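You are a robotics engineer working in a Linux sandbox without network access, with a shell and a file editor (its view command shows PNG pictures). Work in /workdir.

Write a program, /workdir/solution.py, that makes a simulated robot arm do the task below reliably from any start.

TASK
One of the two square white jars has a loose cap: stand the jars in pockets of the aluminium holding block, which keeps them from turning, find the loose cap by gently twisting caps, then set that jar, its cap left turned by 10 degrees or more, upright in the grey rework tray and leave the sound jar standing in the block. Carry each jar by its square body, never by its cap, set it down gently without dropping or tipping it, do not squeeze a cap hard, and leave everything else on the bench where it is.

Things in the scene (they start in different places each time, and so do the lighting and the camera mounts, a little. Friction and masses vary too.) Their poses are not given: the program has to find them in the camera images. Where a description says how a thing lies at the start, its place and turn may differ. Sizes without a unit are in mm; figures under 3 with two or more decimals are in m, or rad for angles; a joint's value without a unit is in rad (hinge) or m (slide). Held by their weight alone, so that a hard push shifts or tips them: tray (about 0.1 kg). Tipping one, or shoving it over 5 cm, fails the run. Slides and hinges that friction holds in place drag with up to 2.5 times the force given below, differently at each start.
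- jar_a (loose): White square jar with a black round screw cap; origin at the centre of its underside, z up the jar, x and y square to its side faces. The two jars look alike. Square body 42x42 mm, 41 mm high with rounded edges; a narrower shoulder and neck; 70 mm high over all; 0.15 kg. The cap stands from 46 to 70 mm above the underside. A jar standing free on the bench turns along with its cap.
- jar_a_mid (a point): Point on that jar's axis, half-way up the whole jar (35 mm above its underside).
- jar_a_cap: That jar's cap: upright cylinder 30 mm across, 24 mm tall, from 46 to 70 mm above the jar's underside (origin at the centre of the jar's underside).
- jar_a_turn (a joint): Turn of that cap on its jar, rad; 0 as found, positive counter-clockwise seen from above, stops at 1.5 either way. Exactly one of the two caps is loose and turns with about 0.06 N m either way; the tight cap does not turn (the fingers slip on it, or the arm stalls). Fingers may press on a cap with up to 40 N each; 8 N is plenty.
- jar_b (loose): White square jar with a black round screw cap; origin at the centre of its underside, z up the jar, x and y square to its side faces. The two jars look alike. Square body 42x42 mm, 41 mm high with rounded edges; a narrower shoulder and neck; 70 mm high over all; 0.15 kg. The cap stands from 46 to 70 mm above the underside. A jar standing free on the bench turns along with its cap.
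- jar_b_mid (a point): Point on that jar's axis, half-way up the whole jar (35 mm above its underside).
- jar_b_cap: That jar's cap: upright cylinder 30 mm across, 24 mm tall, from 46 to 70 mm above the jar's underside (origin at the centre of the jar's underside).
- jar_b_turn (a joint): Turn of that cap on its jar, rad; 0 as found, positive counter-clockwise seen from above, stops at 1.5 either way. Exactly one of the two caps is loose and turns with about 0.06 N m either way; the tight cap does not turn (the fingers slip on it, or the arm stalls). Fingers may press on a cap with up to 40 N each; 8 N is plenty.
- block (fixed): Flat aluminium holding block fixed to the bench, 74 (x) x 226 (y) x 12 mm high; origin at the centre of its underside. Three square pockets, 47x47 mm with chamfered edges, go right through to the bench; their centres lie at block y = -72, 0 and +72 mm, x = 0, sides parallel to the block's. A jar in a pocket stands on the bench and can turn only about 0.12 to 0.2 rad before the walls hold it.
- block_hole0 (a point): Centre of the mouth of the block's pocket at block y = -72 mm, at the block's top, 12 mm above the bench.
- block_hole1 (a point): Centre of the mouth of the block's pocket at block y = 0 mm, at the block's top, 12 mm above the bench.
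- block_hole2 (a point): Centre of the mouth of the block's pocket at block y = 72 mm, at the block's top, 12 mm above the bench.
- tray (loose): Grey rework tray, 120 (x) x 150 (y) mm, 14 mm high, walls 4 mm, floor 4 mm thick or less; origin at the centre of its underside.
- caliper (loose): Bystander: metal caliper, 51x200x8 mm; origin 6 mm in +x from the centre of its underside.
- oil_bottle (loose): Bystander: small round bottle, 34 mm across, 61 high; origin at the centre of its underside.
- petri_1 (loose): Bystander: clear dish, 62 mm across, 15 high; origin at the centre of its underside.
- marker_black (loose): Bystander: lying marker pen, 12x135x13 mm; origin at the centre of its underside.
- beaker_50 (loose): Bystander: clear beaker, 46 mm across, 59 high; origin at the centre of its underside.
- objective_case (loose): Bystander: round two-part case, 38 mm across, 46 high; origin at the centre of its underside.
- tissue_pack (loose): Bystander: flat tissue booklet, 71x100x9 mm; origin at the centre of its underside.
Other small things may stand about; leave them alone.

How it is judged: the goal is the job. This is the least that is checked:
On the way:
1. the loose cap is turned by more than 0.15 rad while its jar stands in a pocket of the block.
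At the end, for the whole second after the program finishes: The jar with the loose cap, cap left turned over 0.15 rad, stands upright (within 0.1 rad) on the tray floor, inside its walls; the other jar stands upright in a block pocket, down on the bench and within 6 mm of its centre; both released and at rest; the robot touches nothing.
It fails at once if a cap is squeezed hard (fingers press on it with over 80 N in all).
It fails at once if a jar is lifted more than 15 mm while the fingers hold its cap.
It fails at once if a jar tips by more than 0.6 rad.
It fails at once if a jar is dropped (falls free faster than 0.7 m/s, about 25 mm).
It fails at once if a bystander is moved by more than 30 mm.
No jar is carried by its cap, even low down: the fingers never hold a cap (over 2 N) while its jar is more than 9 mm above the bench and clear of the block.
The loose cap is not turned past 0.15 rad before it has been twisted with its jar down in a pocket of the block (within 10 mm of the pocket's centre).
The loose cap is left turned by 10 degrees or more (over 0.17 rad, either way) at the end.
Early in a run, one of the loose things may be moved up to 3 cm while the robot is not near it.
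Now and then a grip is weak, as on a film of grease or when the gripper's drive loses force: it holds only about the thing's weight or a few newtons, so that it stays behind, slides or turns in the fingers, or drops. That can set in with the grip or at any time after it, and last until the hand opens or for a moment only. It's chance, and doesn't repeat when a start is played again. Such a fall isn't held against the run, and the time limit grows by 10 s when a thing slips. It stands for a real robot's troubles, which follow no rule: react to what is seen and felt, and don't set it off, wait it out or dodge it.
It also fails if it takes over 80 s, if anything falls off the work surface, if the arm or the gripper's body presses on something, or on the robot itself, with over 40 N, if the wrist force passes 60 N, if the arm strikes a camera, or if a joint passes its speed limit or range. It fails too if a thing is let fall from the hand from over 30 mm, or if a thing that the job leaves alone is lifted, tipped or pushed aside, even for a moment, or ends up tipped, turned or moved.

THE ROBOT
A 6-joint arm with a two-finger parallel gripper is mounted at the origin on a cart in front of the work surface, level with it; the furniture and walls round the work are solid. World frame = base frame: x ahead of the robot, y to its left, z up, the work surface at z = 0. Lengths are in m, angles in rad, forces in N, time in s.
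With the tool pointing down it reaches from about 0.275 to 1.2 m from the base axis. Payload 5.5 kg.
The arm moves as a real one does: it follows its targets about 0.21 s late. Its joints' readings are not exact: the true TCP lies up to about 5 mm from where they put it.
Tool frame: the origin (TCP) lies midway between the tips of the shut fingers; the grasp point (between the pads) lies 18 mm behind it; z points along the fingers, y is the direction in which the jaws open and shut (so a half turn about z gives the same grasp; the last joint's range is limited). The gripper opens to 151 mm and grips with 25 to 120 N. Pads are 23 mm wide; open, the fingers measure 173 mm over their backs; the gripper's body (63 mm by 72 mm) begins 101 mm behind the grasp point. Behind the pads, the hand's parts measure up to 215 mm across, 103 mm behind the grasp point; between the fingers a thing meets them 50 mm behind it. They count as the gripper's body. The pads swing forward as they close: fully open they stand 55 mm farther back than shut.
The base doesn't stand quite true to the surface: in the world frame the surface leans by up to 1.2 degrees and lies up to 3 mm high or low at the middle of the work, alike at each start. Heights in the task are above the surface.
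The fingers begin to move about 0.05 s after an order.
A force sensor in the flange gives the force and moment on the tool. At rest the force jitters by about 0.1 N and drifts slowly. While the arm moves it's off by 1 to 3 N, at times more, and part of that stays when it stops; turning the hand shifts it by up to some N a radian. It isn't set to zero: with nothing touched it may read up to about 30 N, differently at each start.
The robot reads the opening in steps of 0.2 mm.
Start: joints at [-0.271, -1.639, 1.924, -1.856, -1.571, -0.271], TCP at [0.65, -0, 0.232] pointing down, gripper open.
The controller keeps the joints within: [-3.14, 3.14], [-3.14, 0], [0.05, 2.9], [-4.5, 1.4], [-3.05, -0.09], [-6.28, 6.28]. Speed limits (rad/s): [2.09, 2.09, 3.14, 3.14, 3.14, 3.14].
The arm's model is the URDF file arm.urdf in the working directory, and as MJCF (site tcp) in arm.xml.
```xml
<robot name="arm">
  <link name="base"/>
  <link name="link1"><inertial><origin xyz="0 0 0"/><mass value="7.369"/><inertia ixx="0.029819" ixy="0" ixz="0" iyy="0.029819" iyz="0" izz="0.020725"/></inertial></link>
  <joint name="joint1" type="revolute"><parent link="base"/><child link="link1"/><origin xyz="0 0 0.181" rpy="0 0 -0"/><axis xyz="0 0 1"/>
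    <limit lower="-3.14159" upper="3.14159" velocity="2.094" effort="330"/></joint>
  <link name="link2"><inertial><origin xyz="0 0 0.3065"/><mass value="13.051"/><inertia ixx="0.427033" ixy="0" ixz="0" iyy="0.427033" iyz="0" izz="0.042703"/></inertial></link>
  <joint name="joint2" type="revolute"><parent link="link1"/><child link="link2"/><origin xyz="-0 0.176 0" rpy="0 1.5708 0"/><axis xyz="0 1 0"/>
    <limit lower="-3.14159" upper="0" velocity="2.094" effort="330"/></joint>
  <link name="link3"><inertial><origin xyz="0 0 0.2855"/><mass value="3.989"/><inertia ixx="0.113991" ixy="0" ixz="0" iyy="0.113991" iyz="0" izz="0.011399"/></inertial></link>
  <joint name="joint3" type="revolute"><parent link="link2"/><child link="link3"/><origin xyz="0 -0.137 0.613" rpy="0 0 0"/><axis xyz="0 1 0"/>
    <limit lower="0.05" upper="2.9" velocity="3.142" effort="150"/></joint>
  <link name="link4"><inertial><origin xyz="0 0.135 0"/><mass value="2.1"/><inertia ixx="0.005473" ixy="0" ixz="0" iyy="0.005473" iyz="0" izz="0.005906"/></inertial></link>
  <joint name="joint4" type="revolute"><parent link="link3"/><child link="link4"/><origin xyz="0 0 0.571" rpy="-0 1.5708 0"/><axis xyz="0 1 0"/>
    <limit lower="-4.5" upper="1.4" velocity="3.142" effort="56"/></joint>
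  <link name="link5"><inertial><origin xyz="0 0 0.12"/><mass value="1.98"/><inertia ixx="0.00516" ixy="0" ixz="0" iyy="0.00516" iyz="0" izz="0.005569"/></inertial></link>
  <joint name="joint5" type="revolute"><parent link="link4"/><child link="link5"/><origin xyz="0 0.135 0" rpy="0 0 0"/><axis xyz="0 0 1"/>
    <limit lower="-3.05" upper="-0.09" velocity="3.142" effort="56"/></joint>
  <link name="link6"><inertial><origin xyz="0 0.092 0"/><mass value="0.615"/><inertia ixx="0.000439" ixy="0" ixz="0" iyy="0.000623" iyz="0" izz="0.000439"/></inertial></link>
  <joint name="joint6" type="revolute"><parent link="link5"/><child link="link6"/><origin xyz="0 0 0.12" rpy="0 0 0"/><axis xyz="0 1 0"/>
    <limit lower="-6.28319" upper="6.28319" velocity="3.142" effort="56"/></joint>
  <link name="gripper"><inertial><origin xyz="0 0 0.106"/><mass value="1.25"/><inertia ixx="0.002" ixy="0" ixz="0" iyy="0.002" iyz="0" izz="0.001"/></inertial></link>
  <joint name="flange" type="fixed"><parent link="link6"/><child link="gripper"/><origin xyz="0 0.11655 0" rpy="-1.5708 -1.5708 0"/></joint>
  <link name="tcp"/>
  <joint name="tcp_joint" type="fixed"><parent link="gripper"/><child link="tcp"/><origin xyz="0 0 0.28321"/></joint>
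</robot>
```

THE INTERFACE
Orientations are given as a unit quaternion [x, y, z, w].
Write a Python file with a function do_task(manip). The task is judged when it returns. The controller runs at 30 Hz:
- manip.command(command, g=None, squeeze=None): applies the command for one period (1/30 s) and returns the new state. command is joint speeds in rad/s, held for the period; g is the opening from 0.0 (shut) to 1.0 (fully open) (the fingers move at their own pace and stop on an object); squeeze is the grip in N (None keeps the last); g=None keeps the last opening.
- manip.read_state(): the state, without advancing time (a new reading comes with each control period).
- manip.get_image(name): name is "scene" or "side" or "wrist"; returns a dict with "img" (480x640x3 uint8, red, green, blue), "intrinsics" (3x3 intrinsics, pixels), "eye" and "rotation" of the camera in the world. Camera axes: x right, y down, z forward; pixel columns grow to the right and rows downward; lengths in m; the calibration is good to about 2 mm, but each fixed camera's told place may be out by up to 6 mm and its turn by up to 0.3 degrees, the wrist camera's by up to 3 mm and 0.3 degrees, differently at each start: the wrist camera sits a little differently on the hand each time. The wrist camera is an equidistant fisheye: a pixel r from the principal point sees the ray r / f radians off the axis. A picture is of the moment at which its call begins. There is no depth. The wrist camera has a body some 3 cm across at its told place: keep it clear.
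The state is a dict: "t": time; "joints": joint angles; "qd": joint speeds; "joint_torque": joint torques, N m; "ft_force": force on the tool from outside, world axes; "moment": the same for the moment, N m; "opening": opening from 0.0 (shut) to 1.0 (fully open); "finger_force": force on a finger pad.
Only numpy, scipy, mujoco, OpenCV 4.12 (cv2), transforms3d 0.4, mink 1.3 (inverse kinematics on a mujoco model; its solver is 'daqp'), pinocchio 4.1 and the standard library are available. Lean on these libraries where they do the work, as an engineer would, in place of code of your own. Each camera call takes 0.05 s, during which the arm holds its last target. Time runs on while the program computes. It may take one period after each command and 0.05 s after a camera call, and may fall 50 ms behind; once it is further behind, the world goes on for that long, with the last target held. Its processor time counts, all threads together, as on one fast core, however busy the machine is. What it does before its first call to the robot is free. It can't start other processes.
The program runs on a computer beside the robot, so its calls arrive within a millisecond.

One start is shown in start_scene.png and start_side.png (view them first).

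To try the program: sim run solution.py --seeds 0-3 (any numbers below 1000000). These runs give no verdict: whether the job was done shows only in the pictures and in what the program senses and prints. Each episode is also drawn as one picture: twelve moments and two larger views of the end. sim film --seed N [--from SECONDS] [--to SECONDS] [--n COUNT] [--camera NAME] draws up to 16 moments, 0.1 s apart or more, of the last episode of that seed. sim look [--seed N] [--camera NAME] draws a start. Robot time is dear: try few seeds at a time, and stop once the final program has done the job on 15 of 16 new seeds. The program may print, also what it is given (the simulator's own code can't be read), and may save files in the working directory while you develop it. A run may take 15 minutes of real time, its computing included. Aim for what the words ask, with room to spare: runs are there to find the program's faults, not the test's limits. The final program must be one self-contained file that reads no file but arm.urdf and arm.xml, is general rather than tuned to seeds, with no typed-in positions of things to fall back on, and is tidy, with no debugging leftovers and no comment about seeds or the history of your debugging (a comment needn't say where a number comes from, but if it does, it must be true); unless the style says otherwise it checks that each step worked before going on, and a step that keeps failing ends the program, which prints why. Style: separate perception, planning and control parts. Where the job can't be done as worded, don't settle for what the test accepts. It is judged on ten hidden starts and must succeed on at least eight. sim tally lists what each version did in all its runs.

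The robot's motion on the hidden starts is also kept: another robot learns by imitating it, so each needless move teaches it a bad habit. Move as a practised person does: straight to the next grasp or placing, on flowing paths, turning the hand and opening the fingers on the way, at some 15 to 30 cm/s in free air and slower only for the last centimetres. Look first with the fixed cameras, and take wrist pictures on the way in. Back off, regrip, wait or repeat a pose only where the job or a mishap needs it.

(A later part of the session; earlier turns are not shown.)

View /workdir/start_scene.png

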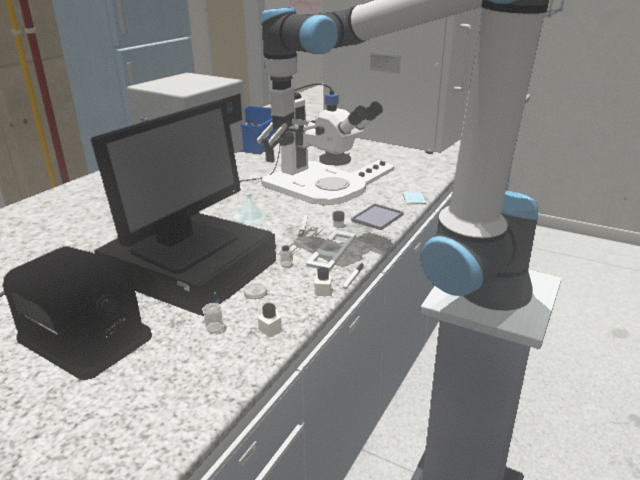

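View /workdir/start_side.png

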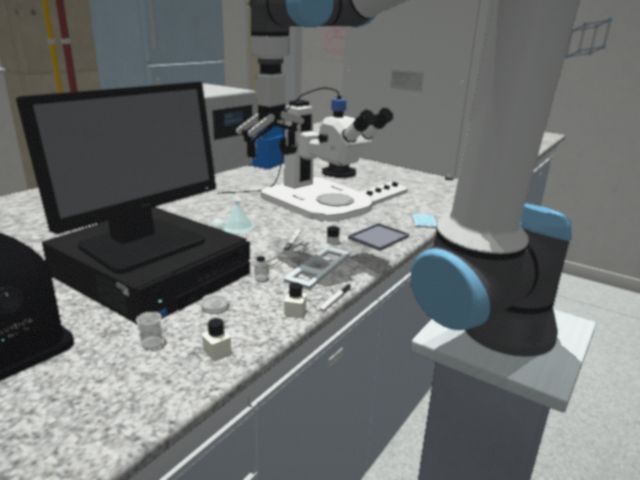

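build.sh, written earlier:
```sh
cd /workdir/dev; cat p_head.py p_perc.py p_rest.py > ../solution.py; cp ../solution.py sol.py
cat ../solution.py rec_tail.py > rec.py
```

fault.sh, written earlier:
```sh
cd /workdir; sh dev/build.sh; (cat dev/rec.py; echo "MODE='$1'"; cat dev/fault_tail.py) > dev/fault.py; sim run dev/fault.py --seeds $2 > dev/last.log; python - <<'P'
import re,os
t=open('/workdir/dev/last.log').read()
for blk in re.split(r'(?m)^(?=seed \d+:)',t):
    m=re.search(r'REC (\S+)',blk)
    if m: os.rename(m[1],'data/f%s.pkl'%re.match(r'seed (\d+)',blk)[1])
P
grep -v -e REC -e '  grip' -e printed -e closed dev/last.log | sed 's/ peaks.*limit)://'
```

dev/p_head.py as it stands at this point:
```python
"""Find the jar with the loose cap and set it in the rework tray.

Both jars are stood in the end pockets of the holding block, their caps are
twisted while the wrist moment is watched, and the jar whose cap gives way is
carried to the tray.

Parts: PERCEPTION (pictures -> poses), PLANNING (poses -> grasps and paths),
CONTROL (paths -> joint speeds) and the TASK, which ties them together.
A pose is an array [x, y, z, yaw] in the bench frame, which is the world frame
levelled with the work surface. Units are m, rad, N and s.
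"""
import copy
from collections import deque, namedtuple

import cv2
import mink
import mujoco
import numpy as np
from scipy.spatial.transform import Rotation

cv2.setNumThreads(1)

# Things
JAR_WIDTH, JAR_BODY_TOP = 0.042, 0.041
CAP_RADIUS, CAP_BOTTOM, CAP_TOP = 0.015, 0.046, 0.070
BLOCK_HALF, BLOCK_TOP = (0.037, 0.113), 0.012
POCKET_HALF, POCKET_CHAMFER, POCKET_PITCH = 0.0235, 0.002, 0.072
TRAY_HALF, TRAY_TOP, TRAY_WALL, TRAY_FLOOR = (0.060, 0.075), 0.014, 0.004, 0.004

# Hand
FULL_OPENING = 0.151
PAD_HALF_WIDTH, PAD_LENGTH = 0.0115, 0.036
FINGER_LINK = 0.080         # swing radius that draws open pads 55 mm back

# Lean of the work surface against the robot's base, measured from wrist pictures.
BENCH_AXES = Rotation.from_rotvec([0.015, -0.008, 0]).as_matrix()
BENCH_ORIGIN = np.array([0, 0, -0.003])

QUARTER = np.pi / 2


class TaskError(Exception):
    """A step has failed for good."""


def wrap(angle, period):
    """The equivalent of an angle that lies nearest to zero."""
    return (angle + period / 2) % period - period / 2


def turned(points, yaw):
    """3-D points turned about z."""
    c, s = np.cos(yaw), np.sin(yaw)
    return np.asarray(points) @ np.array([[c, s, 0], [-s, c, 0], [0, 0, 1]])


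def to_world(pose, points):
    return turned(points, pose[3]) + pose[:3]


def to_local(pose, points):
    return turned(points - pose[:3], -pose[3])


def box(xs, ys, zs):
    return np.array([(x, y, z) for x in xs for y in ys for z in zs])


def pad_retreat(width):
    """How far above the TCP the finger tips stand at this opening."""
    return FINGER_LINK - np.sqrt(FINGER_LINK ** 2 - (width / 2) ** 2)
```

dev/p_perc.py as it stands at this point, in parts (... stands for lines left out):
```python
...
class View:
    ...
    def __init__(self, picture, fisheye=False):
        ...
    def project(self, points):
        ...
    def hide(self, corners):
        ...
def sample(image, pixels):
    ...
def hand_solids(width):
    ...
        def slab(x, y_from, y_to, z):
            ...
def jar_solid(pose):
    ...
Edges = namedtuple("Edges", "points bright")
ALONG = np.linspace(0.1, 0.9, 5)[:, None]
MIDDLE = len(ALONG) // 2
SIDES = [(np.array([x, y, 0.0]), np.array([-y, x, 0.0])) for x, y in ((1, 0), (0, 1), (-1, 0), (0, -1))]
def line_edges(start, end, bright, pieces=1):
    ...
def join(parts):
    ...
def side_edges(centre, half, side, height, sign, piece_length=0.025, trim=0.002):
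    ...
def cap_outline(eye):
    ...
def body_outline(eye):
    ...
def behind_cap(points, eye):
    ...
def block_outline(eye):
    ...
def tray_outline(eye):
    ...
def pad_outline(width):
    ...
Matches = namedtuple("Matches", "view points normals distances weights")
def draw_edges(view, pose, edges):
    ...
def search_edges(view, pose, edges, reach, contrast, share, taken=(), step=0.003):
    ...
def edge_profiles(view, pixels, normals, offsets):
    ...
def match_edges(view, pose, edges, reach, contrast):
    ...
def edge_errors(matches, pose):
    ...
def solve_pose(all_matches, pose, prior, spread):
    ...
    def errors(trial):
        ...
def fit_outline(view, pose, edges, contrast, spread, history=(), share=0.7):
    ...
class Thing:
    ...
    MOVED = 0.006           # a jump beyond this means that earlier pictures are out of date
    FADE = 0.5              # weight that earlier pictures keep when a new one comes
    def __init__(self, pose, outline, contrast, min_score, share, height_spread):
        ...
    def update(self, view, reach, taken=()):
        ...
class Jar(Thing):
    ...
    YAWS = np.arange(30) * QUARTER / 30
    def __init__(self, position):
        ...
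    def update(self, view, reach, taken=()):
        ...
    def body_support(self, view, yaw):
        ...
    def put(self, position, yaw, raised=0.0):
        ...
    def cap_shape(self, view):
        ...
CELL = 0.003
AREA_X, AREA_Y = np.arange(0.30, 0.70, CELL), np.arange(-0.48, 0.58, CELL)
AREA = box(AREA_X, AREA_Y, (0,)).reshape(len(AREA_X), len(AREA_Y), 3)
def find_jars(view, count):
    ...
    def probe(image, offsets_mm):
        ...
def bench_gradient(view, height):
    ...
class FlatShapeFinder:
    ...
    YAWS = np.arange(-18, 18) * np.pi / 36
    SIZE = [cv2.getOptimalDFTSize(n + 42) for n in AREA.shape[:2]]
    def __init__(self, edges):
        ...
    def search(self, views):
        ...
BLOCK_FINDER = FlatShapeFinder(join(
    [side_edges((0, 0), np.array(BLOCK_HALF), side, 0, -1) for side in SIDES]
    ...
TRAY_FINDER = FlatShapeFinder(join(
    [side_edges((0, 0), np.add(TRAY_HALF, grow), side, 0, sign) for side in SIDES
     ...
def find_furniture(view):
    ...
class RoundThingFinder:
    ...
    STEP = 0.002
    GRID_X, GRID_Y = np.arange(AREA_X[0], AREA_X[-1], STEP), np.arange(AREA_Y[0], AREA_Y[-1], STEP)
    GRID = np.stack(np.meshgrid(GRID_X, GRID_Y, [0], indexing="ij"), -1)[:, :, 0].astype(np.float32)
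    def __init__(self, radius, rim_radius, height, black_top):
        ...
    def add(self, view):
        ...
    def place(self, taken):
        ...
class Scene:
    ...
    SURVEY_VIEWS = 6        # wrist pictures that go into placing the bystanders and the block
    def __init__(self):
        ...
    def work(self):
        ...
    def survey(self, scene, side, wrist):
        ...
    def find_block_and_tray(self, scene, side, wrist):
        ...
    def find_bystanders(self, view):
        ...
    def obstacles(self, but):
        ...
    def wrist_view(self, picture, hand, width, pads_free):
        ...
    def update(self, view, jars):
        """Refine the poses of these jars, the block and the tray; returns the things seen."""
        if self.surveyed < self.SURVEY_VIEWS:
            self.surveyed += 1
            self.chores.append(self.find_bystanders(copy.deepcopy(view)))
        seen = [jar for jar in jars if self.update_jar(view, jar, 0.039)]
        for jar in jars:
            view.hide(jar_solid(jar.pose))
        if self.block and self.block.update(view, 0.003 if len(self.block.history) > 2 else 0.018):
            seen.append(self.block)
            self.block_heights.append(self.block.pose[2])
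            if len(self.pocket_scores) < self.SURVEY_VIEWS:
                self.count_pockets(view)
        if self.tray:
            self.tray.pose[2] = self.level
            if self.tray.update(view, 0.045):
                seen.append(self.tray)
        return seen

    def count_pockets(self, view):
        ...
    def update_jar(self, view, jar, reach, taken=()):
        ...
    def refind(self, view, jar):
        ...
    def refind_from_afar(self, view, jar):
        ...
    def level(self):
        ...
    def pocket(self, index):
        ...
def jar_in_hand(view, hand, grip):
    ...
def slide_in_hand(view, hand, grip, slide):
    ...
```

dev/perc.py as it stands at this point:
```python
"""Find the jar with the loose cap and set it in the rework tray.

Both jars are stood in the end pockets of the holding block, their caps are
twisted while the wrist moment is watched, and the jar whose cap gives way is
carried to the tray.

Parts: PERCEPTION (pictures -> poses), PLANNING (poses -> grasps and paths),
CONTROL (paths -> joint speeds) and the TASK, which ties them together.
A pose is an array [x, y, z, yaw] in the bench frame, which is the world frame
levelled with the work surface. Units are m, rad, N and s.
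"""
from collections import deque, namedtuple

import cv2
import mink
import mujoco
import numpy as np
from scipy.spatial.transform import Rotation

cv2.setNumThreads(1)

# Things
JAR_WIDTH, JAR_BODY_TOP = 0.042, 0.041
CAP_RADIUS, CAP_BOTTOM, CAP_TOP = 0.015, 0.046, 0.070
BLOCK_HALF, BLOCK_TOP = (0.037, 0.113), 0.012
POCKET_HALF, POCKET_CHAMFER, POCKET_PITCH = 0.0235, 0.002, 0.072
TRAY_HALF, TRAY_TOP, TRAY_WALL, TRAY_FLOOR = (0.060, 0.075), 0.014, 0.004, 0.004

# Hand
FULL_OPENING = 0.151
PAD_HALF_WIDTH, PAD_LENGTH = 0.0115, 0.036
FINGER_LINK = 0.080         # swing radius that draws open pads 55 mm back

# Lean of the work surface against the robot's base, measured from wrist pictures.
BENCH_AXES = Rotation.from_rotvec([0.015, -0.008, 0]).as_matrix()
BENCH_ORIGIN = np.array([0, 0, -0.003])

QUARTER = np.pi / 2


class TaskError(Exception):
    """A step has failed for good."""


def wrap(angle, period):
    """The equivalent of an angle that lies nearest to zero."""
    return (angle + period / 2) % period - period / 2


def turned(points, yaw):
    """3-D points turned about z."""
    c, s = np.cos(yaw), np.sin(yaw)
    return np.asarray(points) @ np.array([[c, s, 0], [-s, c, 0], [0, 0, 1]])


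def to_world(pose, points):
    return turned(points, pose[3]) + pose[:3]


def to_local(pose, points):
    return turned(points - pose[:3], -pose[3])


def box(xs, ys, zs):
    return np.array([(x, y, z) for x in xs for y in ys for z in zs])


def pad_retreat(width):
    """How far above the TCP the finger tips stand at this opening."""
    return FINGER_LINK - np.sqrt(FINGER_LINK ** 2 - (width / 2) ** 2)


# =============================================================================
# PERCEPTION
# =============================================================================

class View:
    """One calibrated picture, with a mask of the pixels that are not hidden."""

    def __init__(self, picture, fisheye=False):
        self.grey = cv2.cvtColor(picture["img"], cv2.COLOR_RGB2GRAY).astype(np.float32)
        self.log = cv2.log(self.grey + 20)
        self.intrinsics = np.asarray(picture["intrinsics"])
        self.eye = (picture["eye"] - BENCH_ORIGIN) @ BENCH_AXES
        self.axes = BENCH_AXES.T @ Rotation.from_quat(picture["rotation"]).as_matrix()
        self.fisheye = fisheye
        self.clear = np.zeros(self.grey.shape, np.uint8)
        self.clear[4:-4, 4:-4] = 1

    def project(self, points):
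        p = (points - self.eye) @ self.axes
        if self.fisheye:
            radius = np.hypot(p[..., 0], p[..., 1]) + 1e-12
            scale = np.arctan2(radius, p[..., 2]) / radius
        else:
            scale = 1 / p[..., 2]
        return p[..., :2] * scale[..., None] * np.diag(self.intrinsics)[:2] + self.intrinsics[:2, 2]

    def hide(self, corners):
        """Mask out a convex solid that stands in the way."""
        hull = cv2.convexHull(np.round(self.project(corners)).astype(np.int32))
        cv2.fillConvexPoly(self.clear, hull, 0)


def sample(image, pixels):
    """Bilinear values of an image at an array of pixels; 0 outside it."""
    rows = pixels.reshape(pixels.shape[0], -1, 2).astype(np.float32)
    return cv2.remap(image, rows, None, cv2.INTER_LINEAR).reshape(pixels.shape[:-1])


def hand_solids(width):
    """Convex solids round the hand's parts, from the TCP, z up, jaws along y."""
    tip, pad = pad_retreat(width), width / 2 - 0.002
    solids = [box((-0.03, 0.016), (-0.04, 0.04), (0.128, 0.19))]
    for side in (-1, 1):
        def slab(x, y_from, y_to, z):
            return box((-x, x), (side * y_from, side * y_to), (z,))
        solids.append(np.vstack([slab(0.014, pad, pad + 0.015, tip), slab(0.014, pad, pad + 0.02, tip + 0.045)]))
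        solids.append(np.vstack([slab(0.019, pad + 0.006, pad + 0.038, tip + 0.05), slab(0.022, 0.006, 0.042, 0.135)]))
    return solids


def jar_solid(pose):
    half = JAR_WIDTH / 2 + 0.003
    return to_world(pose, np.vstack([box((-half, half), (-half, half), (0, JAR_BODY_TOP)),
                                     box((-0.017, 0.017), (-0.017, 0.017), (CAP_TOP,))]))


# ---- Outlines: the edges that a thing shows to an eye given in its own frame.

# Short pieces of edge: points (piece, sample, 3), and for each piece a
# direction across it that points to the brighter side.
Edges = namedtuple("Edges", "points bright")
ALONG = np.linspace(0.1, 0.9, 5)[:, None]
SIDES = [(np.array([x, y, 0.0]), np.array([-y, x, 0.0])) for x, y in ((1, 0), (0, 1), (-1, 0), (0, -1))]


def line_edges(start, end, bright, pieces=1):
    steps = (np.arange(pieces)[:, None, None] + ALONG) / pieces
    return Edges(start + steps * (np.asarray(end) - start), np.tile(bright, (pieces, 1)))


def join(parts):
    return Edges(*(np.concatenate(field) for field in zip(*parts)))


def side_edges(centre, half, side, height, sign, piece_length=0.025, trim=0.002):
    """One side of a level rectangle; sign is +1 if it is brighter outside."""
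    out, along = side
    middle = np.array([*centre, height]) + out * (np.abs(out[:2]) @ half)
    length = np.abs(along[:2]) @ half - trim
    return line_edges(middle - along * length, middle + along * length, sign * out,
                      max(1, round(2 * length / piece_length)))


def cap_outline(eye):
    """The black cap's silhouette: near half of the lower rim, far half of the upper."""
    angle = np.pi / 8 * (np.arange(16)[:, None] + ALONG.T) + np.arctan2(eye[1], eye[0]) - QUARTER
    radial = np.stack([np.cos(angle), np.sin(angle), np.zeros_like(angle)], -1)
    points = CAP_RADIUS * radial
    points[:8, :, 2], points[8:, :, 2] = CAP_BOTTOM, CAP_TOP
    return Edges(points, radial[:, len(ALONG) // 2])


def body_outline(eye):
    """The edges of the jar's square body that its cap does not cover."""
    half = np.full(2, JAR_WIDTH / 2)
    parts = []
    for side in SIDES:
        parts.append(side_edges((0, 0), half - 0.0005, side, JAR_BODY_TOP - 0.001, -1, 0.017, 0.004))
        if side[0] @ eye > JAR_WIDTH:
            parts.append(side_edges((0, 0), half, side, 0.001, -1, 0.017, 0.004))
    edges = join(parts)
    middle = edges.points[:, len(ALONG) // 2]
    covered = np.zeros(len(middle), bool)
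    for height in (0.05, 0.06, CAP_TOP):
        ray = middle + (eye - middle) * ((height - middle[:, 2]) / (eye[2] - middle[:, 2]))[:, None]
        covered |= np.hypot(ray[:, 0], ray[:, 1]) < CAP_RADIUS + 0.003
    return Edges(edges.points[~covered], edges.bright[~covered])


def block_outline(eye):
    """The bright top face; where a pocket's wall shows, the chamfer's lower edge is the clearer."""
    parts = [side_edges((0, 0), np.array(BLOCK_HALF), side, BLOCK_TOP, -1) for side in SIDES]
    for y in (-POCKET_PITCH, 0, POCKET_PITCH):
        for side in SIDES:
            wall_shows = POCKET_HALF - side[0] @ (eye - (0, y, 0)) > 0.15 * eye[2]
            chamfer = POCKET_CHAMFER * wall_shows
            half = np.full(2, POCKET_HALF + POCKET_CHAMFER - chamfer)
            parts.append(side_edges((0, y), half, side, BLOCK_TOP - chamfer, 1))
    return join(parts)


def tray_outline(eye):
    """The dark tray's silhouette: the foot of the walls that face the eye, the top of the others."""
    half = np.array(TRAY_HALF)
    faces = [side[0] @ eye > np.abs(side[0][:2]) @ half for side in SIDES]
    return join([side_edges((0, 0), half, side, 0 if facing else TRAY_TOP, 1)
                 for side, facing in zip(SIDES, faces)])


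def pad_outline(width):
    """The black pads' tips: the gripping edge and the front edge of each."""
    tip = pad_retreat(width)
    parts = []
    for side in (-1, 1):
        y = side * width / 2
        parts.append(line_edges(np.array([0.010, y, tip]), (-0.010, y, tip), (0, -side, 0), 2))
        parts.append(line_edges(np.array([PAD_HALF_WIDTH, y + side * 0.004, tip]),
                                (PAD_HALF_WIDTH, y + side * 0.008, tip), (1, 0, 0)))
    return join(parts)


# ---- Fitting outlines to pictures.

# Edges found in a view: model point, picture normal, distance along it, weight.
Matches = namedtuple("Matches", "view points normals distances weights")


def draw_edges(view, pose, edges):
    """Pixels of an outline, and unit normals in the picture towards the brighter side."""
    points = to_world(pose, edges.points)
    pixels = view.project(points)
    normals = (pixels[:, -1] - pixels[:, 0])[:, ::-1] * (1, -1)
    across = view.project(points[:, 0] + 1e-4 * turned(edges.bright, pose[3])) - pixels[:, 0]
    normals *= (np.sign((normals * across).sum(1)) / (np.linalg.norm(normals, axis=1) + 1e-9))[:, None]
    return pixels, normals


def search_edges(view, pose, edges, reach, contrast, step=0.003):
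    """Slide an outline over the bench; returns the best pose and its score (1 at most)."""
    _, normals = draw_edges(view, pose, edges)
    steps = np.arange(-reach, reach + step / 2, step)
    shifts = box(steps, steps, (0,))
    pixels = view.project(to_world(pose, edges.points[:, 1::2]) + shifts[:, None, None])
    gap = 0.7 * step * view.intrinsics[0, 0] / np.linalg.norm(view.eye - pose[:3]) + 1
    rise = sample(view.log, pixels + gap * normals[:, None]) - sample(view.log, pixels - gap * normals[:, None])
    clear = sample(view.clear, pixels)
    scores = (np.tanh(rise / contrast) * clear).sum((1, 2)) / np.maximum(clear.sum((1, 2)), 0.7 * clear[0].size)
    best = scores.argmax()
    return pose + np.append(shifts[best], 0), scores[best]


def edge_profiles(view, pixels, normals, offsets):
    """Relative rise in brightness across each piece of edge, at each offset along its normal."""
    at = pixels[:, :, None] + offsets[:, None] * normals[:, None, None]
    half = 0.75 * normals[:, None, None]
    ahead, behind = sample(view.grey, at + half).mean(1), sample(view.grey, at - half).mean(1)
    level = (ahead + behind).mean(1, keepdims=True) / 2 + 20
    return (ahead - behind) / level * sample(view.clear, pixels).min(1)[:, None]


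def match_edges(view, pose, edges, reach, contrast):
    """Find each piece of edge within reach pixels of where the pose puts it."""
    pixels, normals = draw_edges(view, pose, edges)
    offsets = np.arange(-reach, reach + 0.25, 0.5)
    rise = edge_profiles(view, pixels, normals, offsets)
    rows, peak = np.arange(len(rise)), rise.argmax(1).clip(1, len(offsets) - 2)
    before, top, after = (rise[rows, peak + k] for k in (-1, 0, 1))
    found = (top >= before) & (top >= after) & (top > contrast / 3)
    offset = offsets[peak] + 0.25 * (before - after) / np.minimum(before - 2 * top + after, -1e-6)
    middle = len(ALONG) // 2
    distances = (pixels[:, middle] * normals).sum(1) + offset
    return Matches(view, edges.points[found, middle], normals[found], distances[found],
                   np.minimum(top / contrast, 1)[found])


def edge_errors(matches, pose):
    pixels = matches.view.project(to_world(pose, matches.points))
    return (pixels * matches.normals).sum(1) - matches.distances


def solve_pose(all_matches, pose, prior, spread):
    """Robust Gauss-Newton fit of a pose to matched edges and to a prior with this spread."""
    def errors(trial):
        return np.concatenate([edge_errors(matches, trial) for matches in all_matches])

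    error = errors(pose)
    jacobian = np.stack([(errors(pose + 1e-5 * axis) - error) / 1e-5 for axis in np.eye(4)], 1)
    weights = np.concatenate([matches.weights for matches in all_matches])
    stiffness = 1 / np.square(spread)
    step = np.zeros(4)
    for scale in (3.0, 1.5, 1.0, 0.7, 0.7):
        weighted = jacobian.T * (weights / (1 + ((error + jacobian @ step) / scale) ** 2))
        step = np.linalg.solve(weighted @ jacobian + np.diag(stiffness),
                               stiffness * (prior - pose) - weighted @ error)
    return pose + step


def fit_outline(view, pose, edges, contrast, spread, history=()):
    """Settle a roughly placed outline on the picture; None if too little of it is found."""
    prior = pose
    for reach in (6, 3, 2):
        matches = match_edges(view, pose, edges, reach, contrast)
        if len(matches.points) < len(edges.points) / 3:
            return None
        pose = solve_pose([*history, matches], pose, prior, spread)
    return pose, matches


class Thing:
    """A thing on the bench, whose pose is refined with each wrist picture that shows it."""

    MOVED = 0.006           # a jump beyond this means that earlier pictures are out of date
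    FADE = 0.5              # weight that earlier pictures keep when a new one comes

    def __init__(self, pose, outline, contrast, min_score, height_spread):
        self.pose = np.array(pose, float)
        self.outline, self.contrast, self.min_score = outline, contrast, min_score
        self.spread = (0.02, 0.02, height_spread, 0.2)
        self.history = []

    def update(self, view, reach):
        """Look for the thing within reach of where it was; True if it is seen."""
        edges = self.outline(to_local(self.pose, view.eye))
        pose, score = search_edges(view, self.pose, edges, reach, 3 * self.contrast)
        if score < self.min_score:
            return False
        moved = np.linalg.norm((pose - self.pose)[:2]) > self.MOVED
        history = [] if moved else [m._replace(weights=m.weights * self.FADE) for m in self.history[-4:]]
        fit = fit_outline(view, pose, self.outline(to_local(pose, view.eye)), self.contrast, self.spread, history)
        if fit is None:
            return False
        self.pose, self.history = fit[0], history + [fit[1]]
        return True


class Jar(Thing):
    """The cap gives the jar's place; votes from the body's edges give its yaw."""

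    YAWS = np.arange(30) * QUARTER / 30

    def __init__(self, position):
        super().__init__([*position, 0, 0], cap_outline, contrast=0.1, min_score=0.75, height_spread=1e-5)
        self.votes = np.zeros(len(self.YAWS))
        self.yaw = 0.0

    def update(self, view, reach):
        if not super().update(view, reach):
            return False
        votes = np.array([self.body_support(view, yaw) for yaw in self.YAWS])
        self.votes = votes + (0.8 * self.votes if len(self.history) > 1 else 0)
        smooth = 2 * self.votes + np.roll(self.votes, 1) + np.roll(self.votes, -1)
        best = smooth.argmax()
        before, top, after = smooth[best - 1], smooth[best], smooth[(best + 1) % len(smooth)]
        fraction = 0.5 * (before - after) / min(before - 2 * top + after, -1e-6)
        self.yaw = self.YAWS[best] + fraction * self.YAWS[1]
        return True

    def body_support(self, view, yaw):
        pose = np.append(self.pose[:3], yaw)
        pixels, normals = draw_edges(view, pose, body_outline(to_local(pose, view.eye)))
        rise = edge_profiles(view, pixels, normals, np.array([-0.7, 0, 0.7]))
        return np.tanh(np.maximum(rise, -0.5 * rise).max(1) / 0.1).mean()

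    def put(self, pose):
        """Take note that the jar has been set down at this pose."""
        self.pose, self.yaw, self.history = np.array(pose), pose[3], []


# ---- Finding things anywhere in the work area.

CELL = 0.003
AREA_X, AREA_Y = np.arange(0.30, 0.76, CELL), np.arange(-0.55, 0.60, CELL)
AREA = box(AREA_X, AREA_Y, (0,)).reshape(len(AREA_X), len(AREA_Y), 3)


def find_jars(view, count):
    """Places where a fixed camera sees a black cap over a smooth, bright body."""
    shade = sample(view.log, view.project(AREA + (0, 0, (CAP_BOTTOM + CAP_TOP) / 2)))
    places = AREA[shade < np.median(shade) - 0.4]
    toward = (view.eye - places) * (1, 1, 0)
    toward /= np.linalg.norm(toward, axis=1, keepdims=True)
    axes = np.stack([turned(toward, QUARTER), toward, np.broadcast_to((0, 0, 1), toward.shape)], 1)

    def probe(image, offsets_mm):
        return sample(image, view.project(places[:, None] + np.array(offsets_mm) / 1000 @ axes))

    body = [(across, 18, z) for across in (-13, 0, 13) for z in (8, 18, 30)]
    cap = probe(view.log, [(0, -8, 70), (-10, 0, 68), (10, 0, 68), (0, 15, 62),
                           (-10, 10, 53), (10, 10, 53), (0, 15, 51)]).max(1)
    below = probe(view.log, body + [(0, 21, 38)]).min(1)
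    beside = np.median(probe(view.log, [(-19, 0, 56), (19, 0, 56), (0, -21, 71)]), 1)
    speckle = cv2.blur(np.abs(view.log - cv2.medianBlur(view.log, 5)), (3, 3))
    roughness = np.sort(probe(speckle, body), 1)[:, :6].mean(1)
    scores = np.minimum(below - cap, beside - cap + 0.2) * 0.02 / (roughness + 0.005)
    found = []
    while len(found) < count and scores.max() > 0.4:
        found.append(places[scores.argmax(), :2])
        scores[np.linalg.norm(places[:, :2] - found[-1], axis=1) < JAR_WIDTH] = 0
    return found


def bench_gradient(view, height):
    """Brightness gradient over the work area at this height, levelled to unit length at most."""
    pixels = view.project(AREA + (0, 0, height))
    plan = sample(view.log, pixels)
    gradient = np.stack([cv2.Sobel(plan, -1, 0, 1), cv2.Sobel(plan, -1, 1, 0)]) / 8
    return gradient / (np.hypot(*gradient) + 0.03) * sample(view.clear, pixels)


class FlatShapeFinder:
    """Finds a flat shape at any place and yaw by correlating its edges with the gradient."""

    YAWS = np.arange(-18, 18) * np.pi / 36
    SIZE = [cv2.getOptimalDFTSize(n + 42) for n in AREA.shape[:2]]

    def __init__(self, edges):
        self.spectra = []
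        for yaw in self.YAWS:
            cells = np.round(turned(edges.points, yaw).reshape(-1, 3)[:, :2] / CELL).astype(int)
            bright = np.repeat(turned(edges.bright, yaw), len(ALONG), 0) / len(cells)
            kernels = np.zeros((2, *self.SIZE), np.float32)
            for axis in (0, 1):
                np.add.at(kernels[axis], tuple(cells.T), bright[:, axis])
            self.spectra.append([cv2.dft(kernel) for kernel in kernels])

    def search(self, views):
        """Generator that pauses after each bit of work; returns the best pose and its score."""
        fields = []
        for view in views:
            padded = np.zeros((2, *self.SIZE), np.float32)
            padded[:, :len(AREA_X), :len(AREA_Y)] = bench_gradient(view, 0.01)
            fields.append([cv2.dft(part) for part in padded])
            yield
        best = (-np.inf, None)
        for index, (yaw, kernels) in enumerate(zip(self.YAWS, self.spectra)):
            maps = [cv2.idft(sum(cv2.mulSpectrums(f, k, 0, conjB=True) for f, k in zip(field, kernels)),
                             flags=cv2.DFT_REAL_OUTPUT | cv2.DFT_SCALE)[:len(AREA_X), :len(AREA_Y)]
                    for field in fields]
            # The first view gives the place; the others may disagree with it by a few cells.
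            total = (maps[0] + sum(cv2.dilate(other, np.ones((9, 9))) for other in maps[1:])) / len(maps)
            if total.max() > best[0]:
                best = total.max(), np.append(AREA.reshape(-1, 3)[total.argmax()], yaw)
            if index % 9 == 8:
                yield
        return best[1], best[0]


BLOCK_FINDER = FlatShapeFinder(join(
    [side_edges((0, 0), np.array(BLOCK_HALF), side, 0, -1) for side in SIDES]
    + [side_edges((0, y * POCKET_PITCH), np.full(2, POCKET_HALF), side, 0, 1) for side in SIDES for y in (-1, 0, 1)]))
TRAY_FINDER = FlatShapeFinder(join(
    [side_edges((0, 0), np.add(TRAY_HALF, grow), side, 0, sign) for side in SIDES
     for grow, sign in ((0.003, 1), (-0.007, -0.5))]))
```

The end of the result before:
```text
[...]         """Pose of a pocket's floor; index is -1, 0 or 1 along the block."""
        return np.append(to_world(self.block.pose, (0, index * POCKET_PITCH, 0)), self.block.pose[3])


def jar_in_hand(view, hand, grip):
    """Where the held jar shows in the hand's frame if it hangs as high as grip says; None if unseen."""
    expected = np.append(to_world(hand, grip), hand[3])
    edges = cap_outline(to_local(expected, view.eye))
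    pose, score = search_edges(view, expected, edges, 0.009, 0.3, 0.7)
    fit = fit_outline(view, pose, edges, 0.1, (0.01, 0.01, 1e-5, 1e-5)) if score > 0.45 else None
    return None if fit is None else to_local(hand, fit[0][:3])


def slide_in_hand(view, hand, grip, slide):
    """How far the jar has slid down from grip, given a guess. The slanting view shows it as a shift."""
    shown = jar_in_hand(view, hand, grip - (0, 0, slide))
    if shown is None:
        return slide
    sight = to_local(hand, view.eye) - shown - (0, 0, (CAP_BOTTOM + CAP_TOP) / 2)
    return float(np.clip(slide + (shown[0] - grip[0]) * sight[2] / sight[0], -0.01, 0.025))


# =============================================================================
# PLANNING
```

```bash
cd /workdir/dev; python - <<'E'
def sub(t,a,b):
    assert a in t, a
    return t.replace(a,b)
h=open('p_head.py').read()
h=sub(h,"PAD_HALF_WIDTH, PAD_LENGTH = 0.0115, 0.036","PAD_HALF_WIDTH = 0.0115")
h=sub(h,"# Lean of the work surface against","# Lean and height of the work surface against")
open('p_head.py','w').write(h)
p=open('p_perc.py').read()
p=sub(p,"view.hide(jar_solid(jar.pose))","view.hide(jar_solid(np.append(jar.pose[:3], jar.yaw)))")
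p=sub(p,'''def jar_solid(pose):
''','''def jar_solid(pose):
    """A convex solid round a jar."""
''')
open('p_perc.py','w').write(p)
E
sed -i 's/^GG=.*/GG=.0296/' fault_tail.py; sh fault.sh cap 3; sh fault.sh drop3_0.06 7,9
```

```text
seed 3: ran (28.7 s)
  {'wrist_N': 16.71, 'joint_speed': 0.51}
    16.3 s, cap twisted by 0.60 rad: 0.131 N m, press -1.9 N
    16.3 s, twisting a cap: the twist was unclear (0.60 rad, -1.9 N, 0.131 N m)
    17.4 s, cap twisted by 0.02 rad: 0.436 N m, press 4.5 N
    21.7 s, cap twisted by 0.60 rad: 0.100 N m, press 9.4 N
    Done: the jar with the loose cap stands in the tray.
seed 3 drawn, picture: /workdir/pics/film_65_3.png
1 run
seed 7: ran (27.82 s)
  {'wrist_N': 15.86, 'joint_speed': 0.34}
    16.5 s, cap twisted by 0.60 rad: 0.129 N m, press 8.4 N
    19.3 s, setting the jar in the tray: the jar slipped out of the fingers
    Done: the jar with the loose cap stands in the tray.
seed 9: ran (25.98 s)
  {'wrist_N': 18.05, 'joint_speed': 0.37}
    16.1 s, cap twisted by 0.08 rad: 0.435 N m, press 14.3 N
    20.1 s, cap twisted by 0.60 rad: 0.093 N m, press 11.1 N
    22.7 s, setting the jar in the tray: the jar slipped out of the fingers
    Stopped: the jar is not to be seen standing upright
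seed 7 drawn, picture: /workdir/pics/film_67_7.png
seed 9 drawn, picture: /workdir/pics/film_67_9.png
2 run
```

View /workdir/pics/film_67_9.png

View /workdir/pics/film_67_7.png

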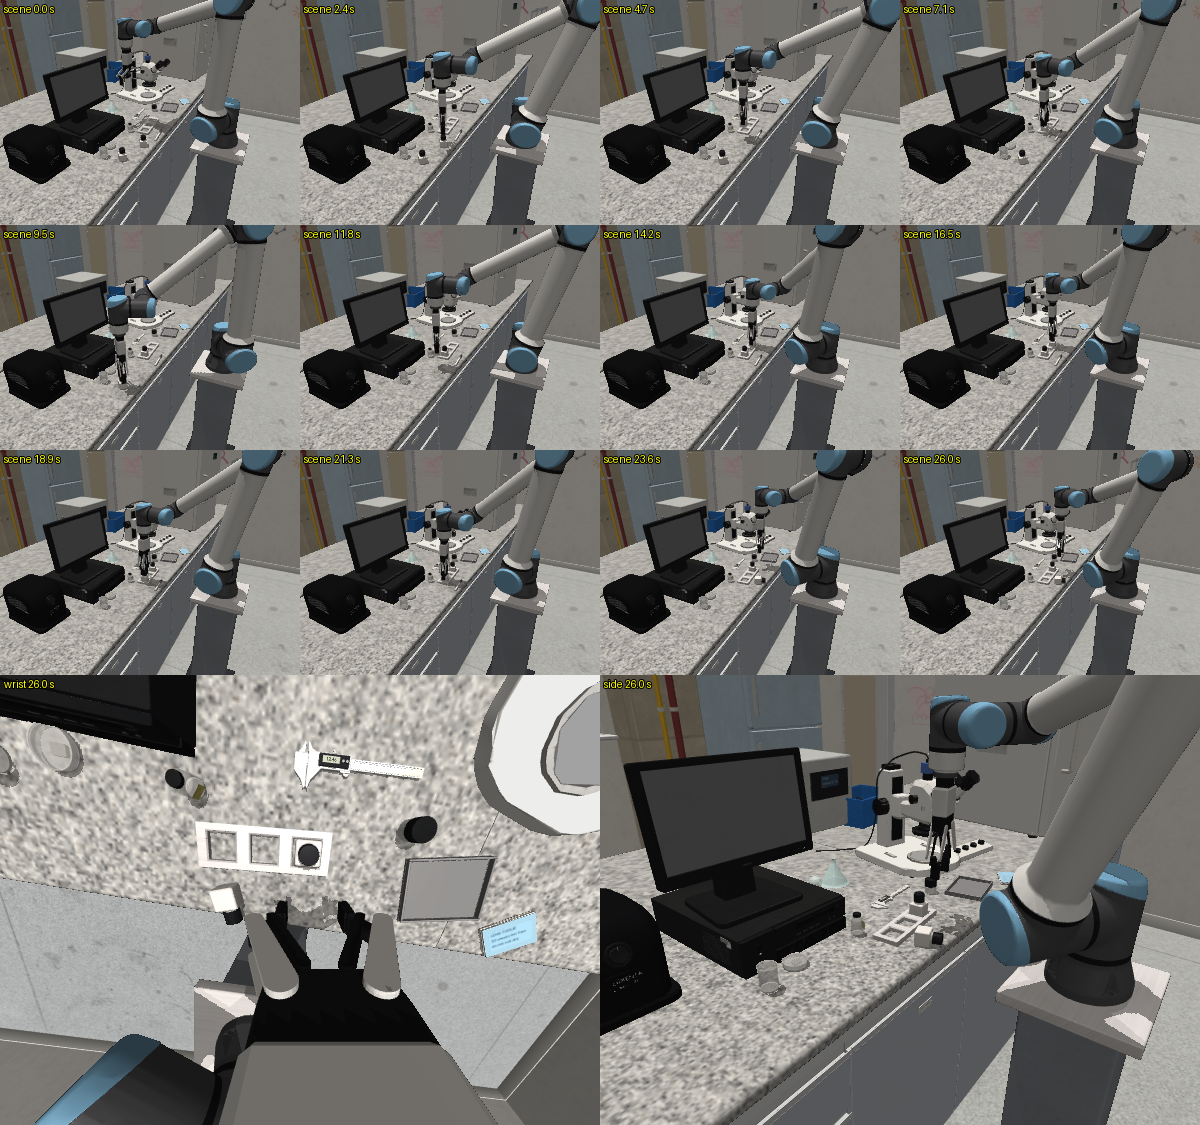

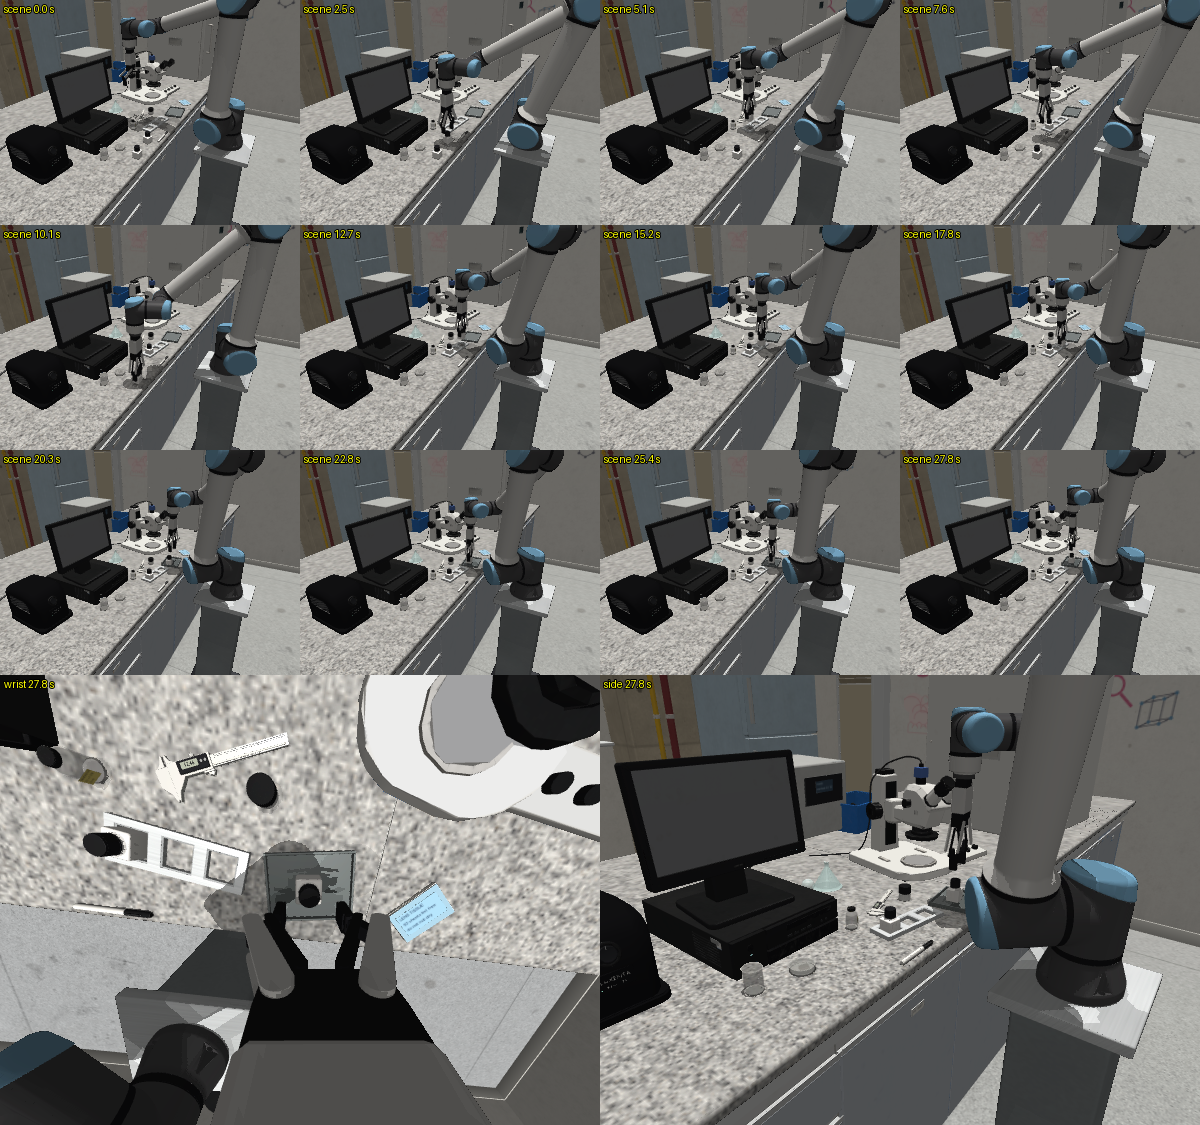

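```bash
cd /workdir; sh dev/build.sh; md5sum solution.py; sim run solution.py --seeds 1000-1007 | tee dev/final1.log | grep -v -e printed -e drawn | sed 's/ peaks.*limit)://'
```

```text
29efc30a2001ac02b74d1188de88ccbf  solution.py
seed 1000: ran (22.52 s)
  {'wrist_N': 17.83, 'joint_speed': 0.34}
    15.8 s, cap twisted by 0.60 rad: 0.075 N m, press 7.7 N
    Done: the jar with the loose cap stands in the tray.
seed 1001: ran (26.48 s)
  {'wrist_N': 17.06, 'joint_speed': 0.36}
    15.4 s, cap twisted by 0.10 rad: 0.281 N m, press 10.1 N
    19.4 s, cap twisted by 0.60 rad: 0.120 N m, press 9.2 N
    Done: the jar with the loose cap stands in the tray.
seed 1002: ran (27.1 s)
  {'wrist_N': 15.58, 'joint_speed': 0.35}
    16.1 s, cap twisted by 0.07 rad: 0.282 N m, press 8.8 N
    20.1 s, cap twisted by 0.60 rad: 0.128 N m, press 10.1 N
    Done: the jar with the loose cap stands in the tray.
seed 1003: ran (26.08 s)
  {'wrist_N': 18.27, 'joint_speed': 0.48}
    15.0 s, cap twisted by 0.10 rad: 0.364 N m, press 13.1 N
    19.0 s, cap twisted by 0.60 rad: 0.069 N m, press 9.7 N
    Done: the jar with the loose cap stands in the tray.
seed 1004: ran (23.72 s)
  {'wrist_N': 16.4, 'joint_speed': 0.4}
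    17.0 s, cap twisted by 0.60 rad: 0.109 N m, press 11.4 N
    Done: the jar with the loose cap stands in the tray.
seed 1005: ran (2.05 s)
  {'wrist_N': 0.4, 'joint_speed': 0.02}
    Stopped: the two jars are not to be seen
seed 1006: ran (29.87 s)
  {'wrist_N': 13.59, 'joint_speed': 0.44}
    3.1 s, picking up the first jar: the hand did not get there, or did not see what it should
    23.1 s, cap twisted by 0.60 rad: 0.146 N m, press 9.2 N
    Done: the jar with the loose cap stands in the tray.
seed 1007: ran (22.53 s)
  {'wrist_N': 17.44, 'joint_speed': 0.34}
    16.0 s, cap twisted by 0.60 rad: 0.066 N m, press 7.3 N
    Done: the jar with the loose cap stands in the tray.
8 run
```

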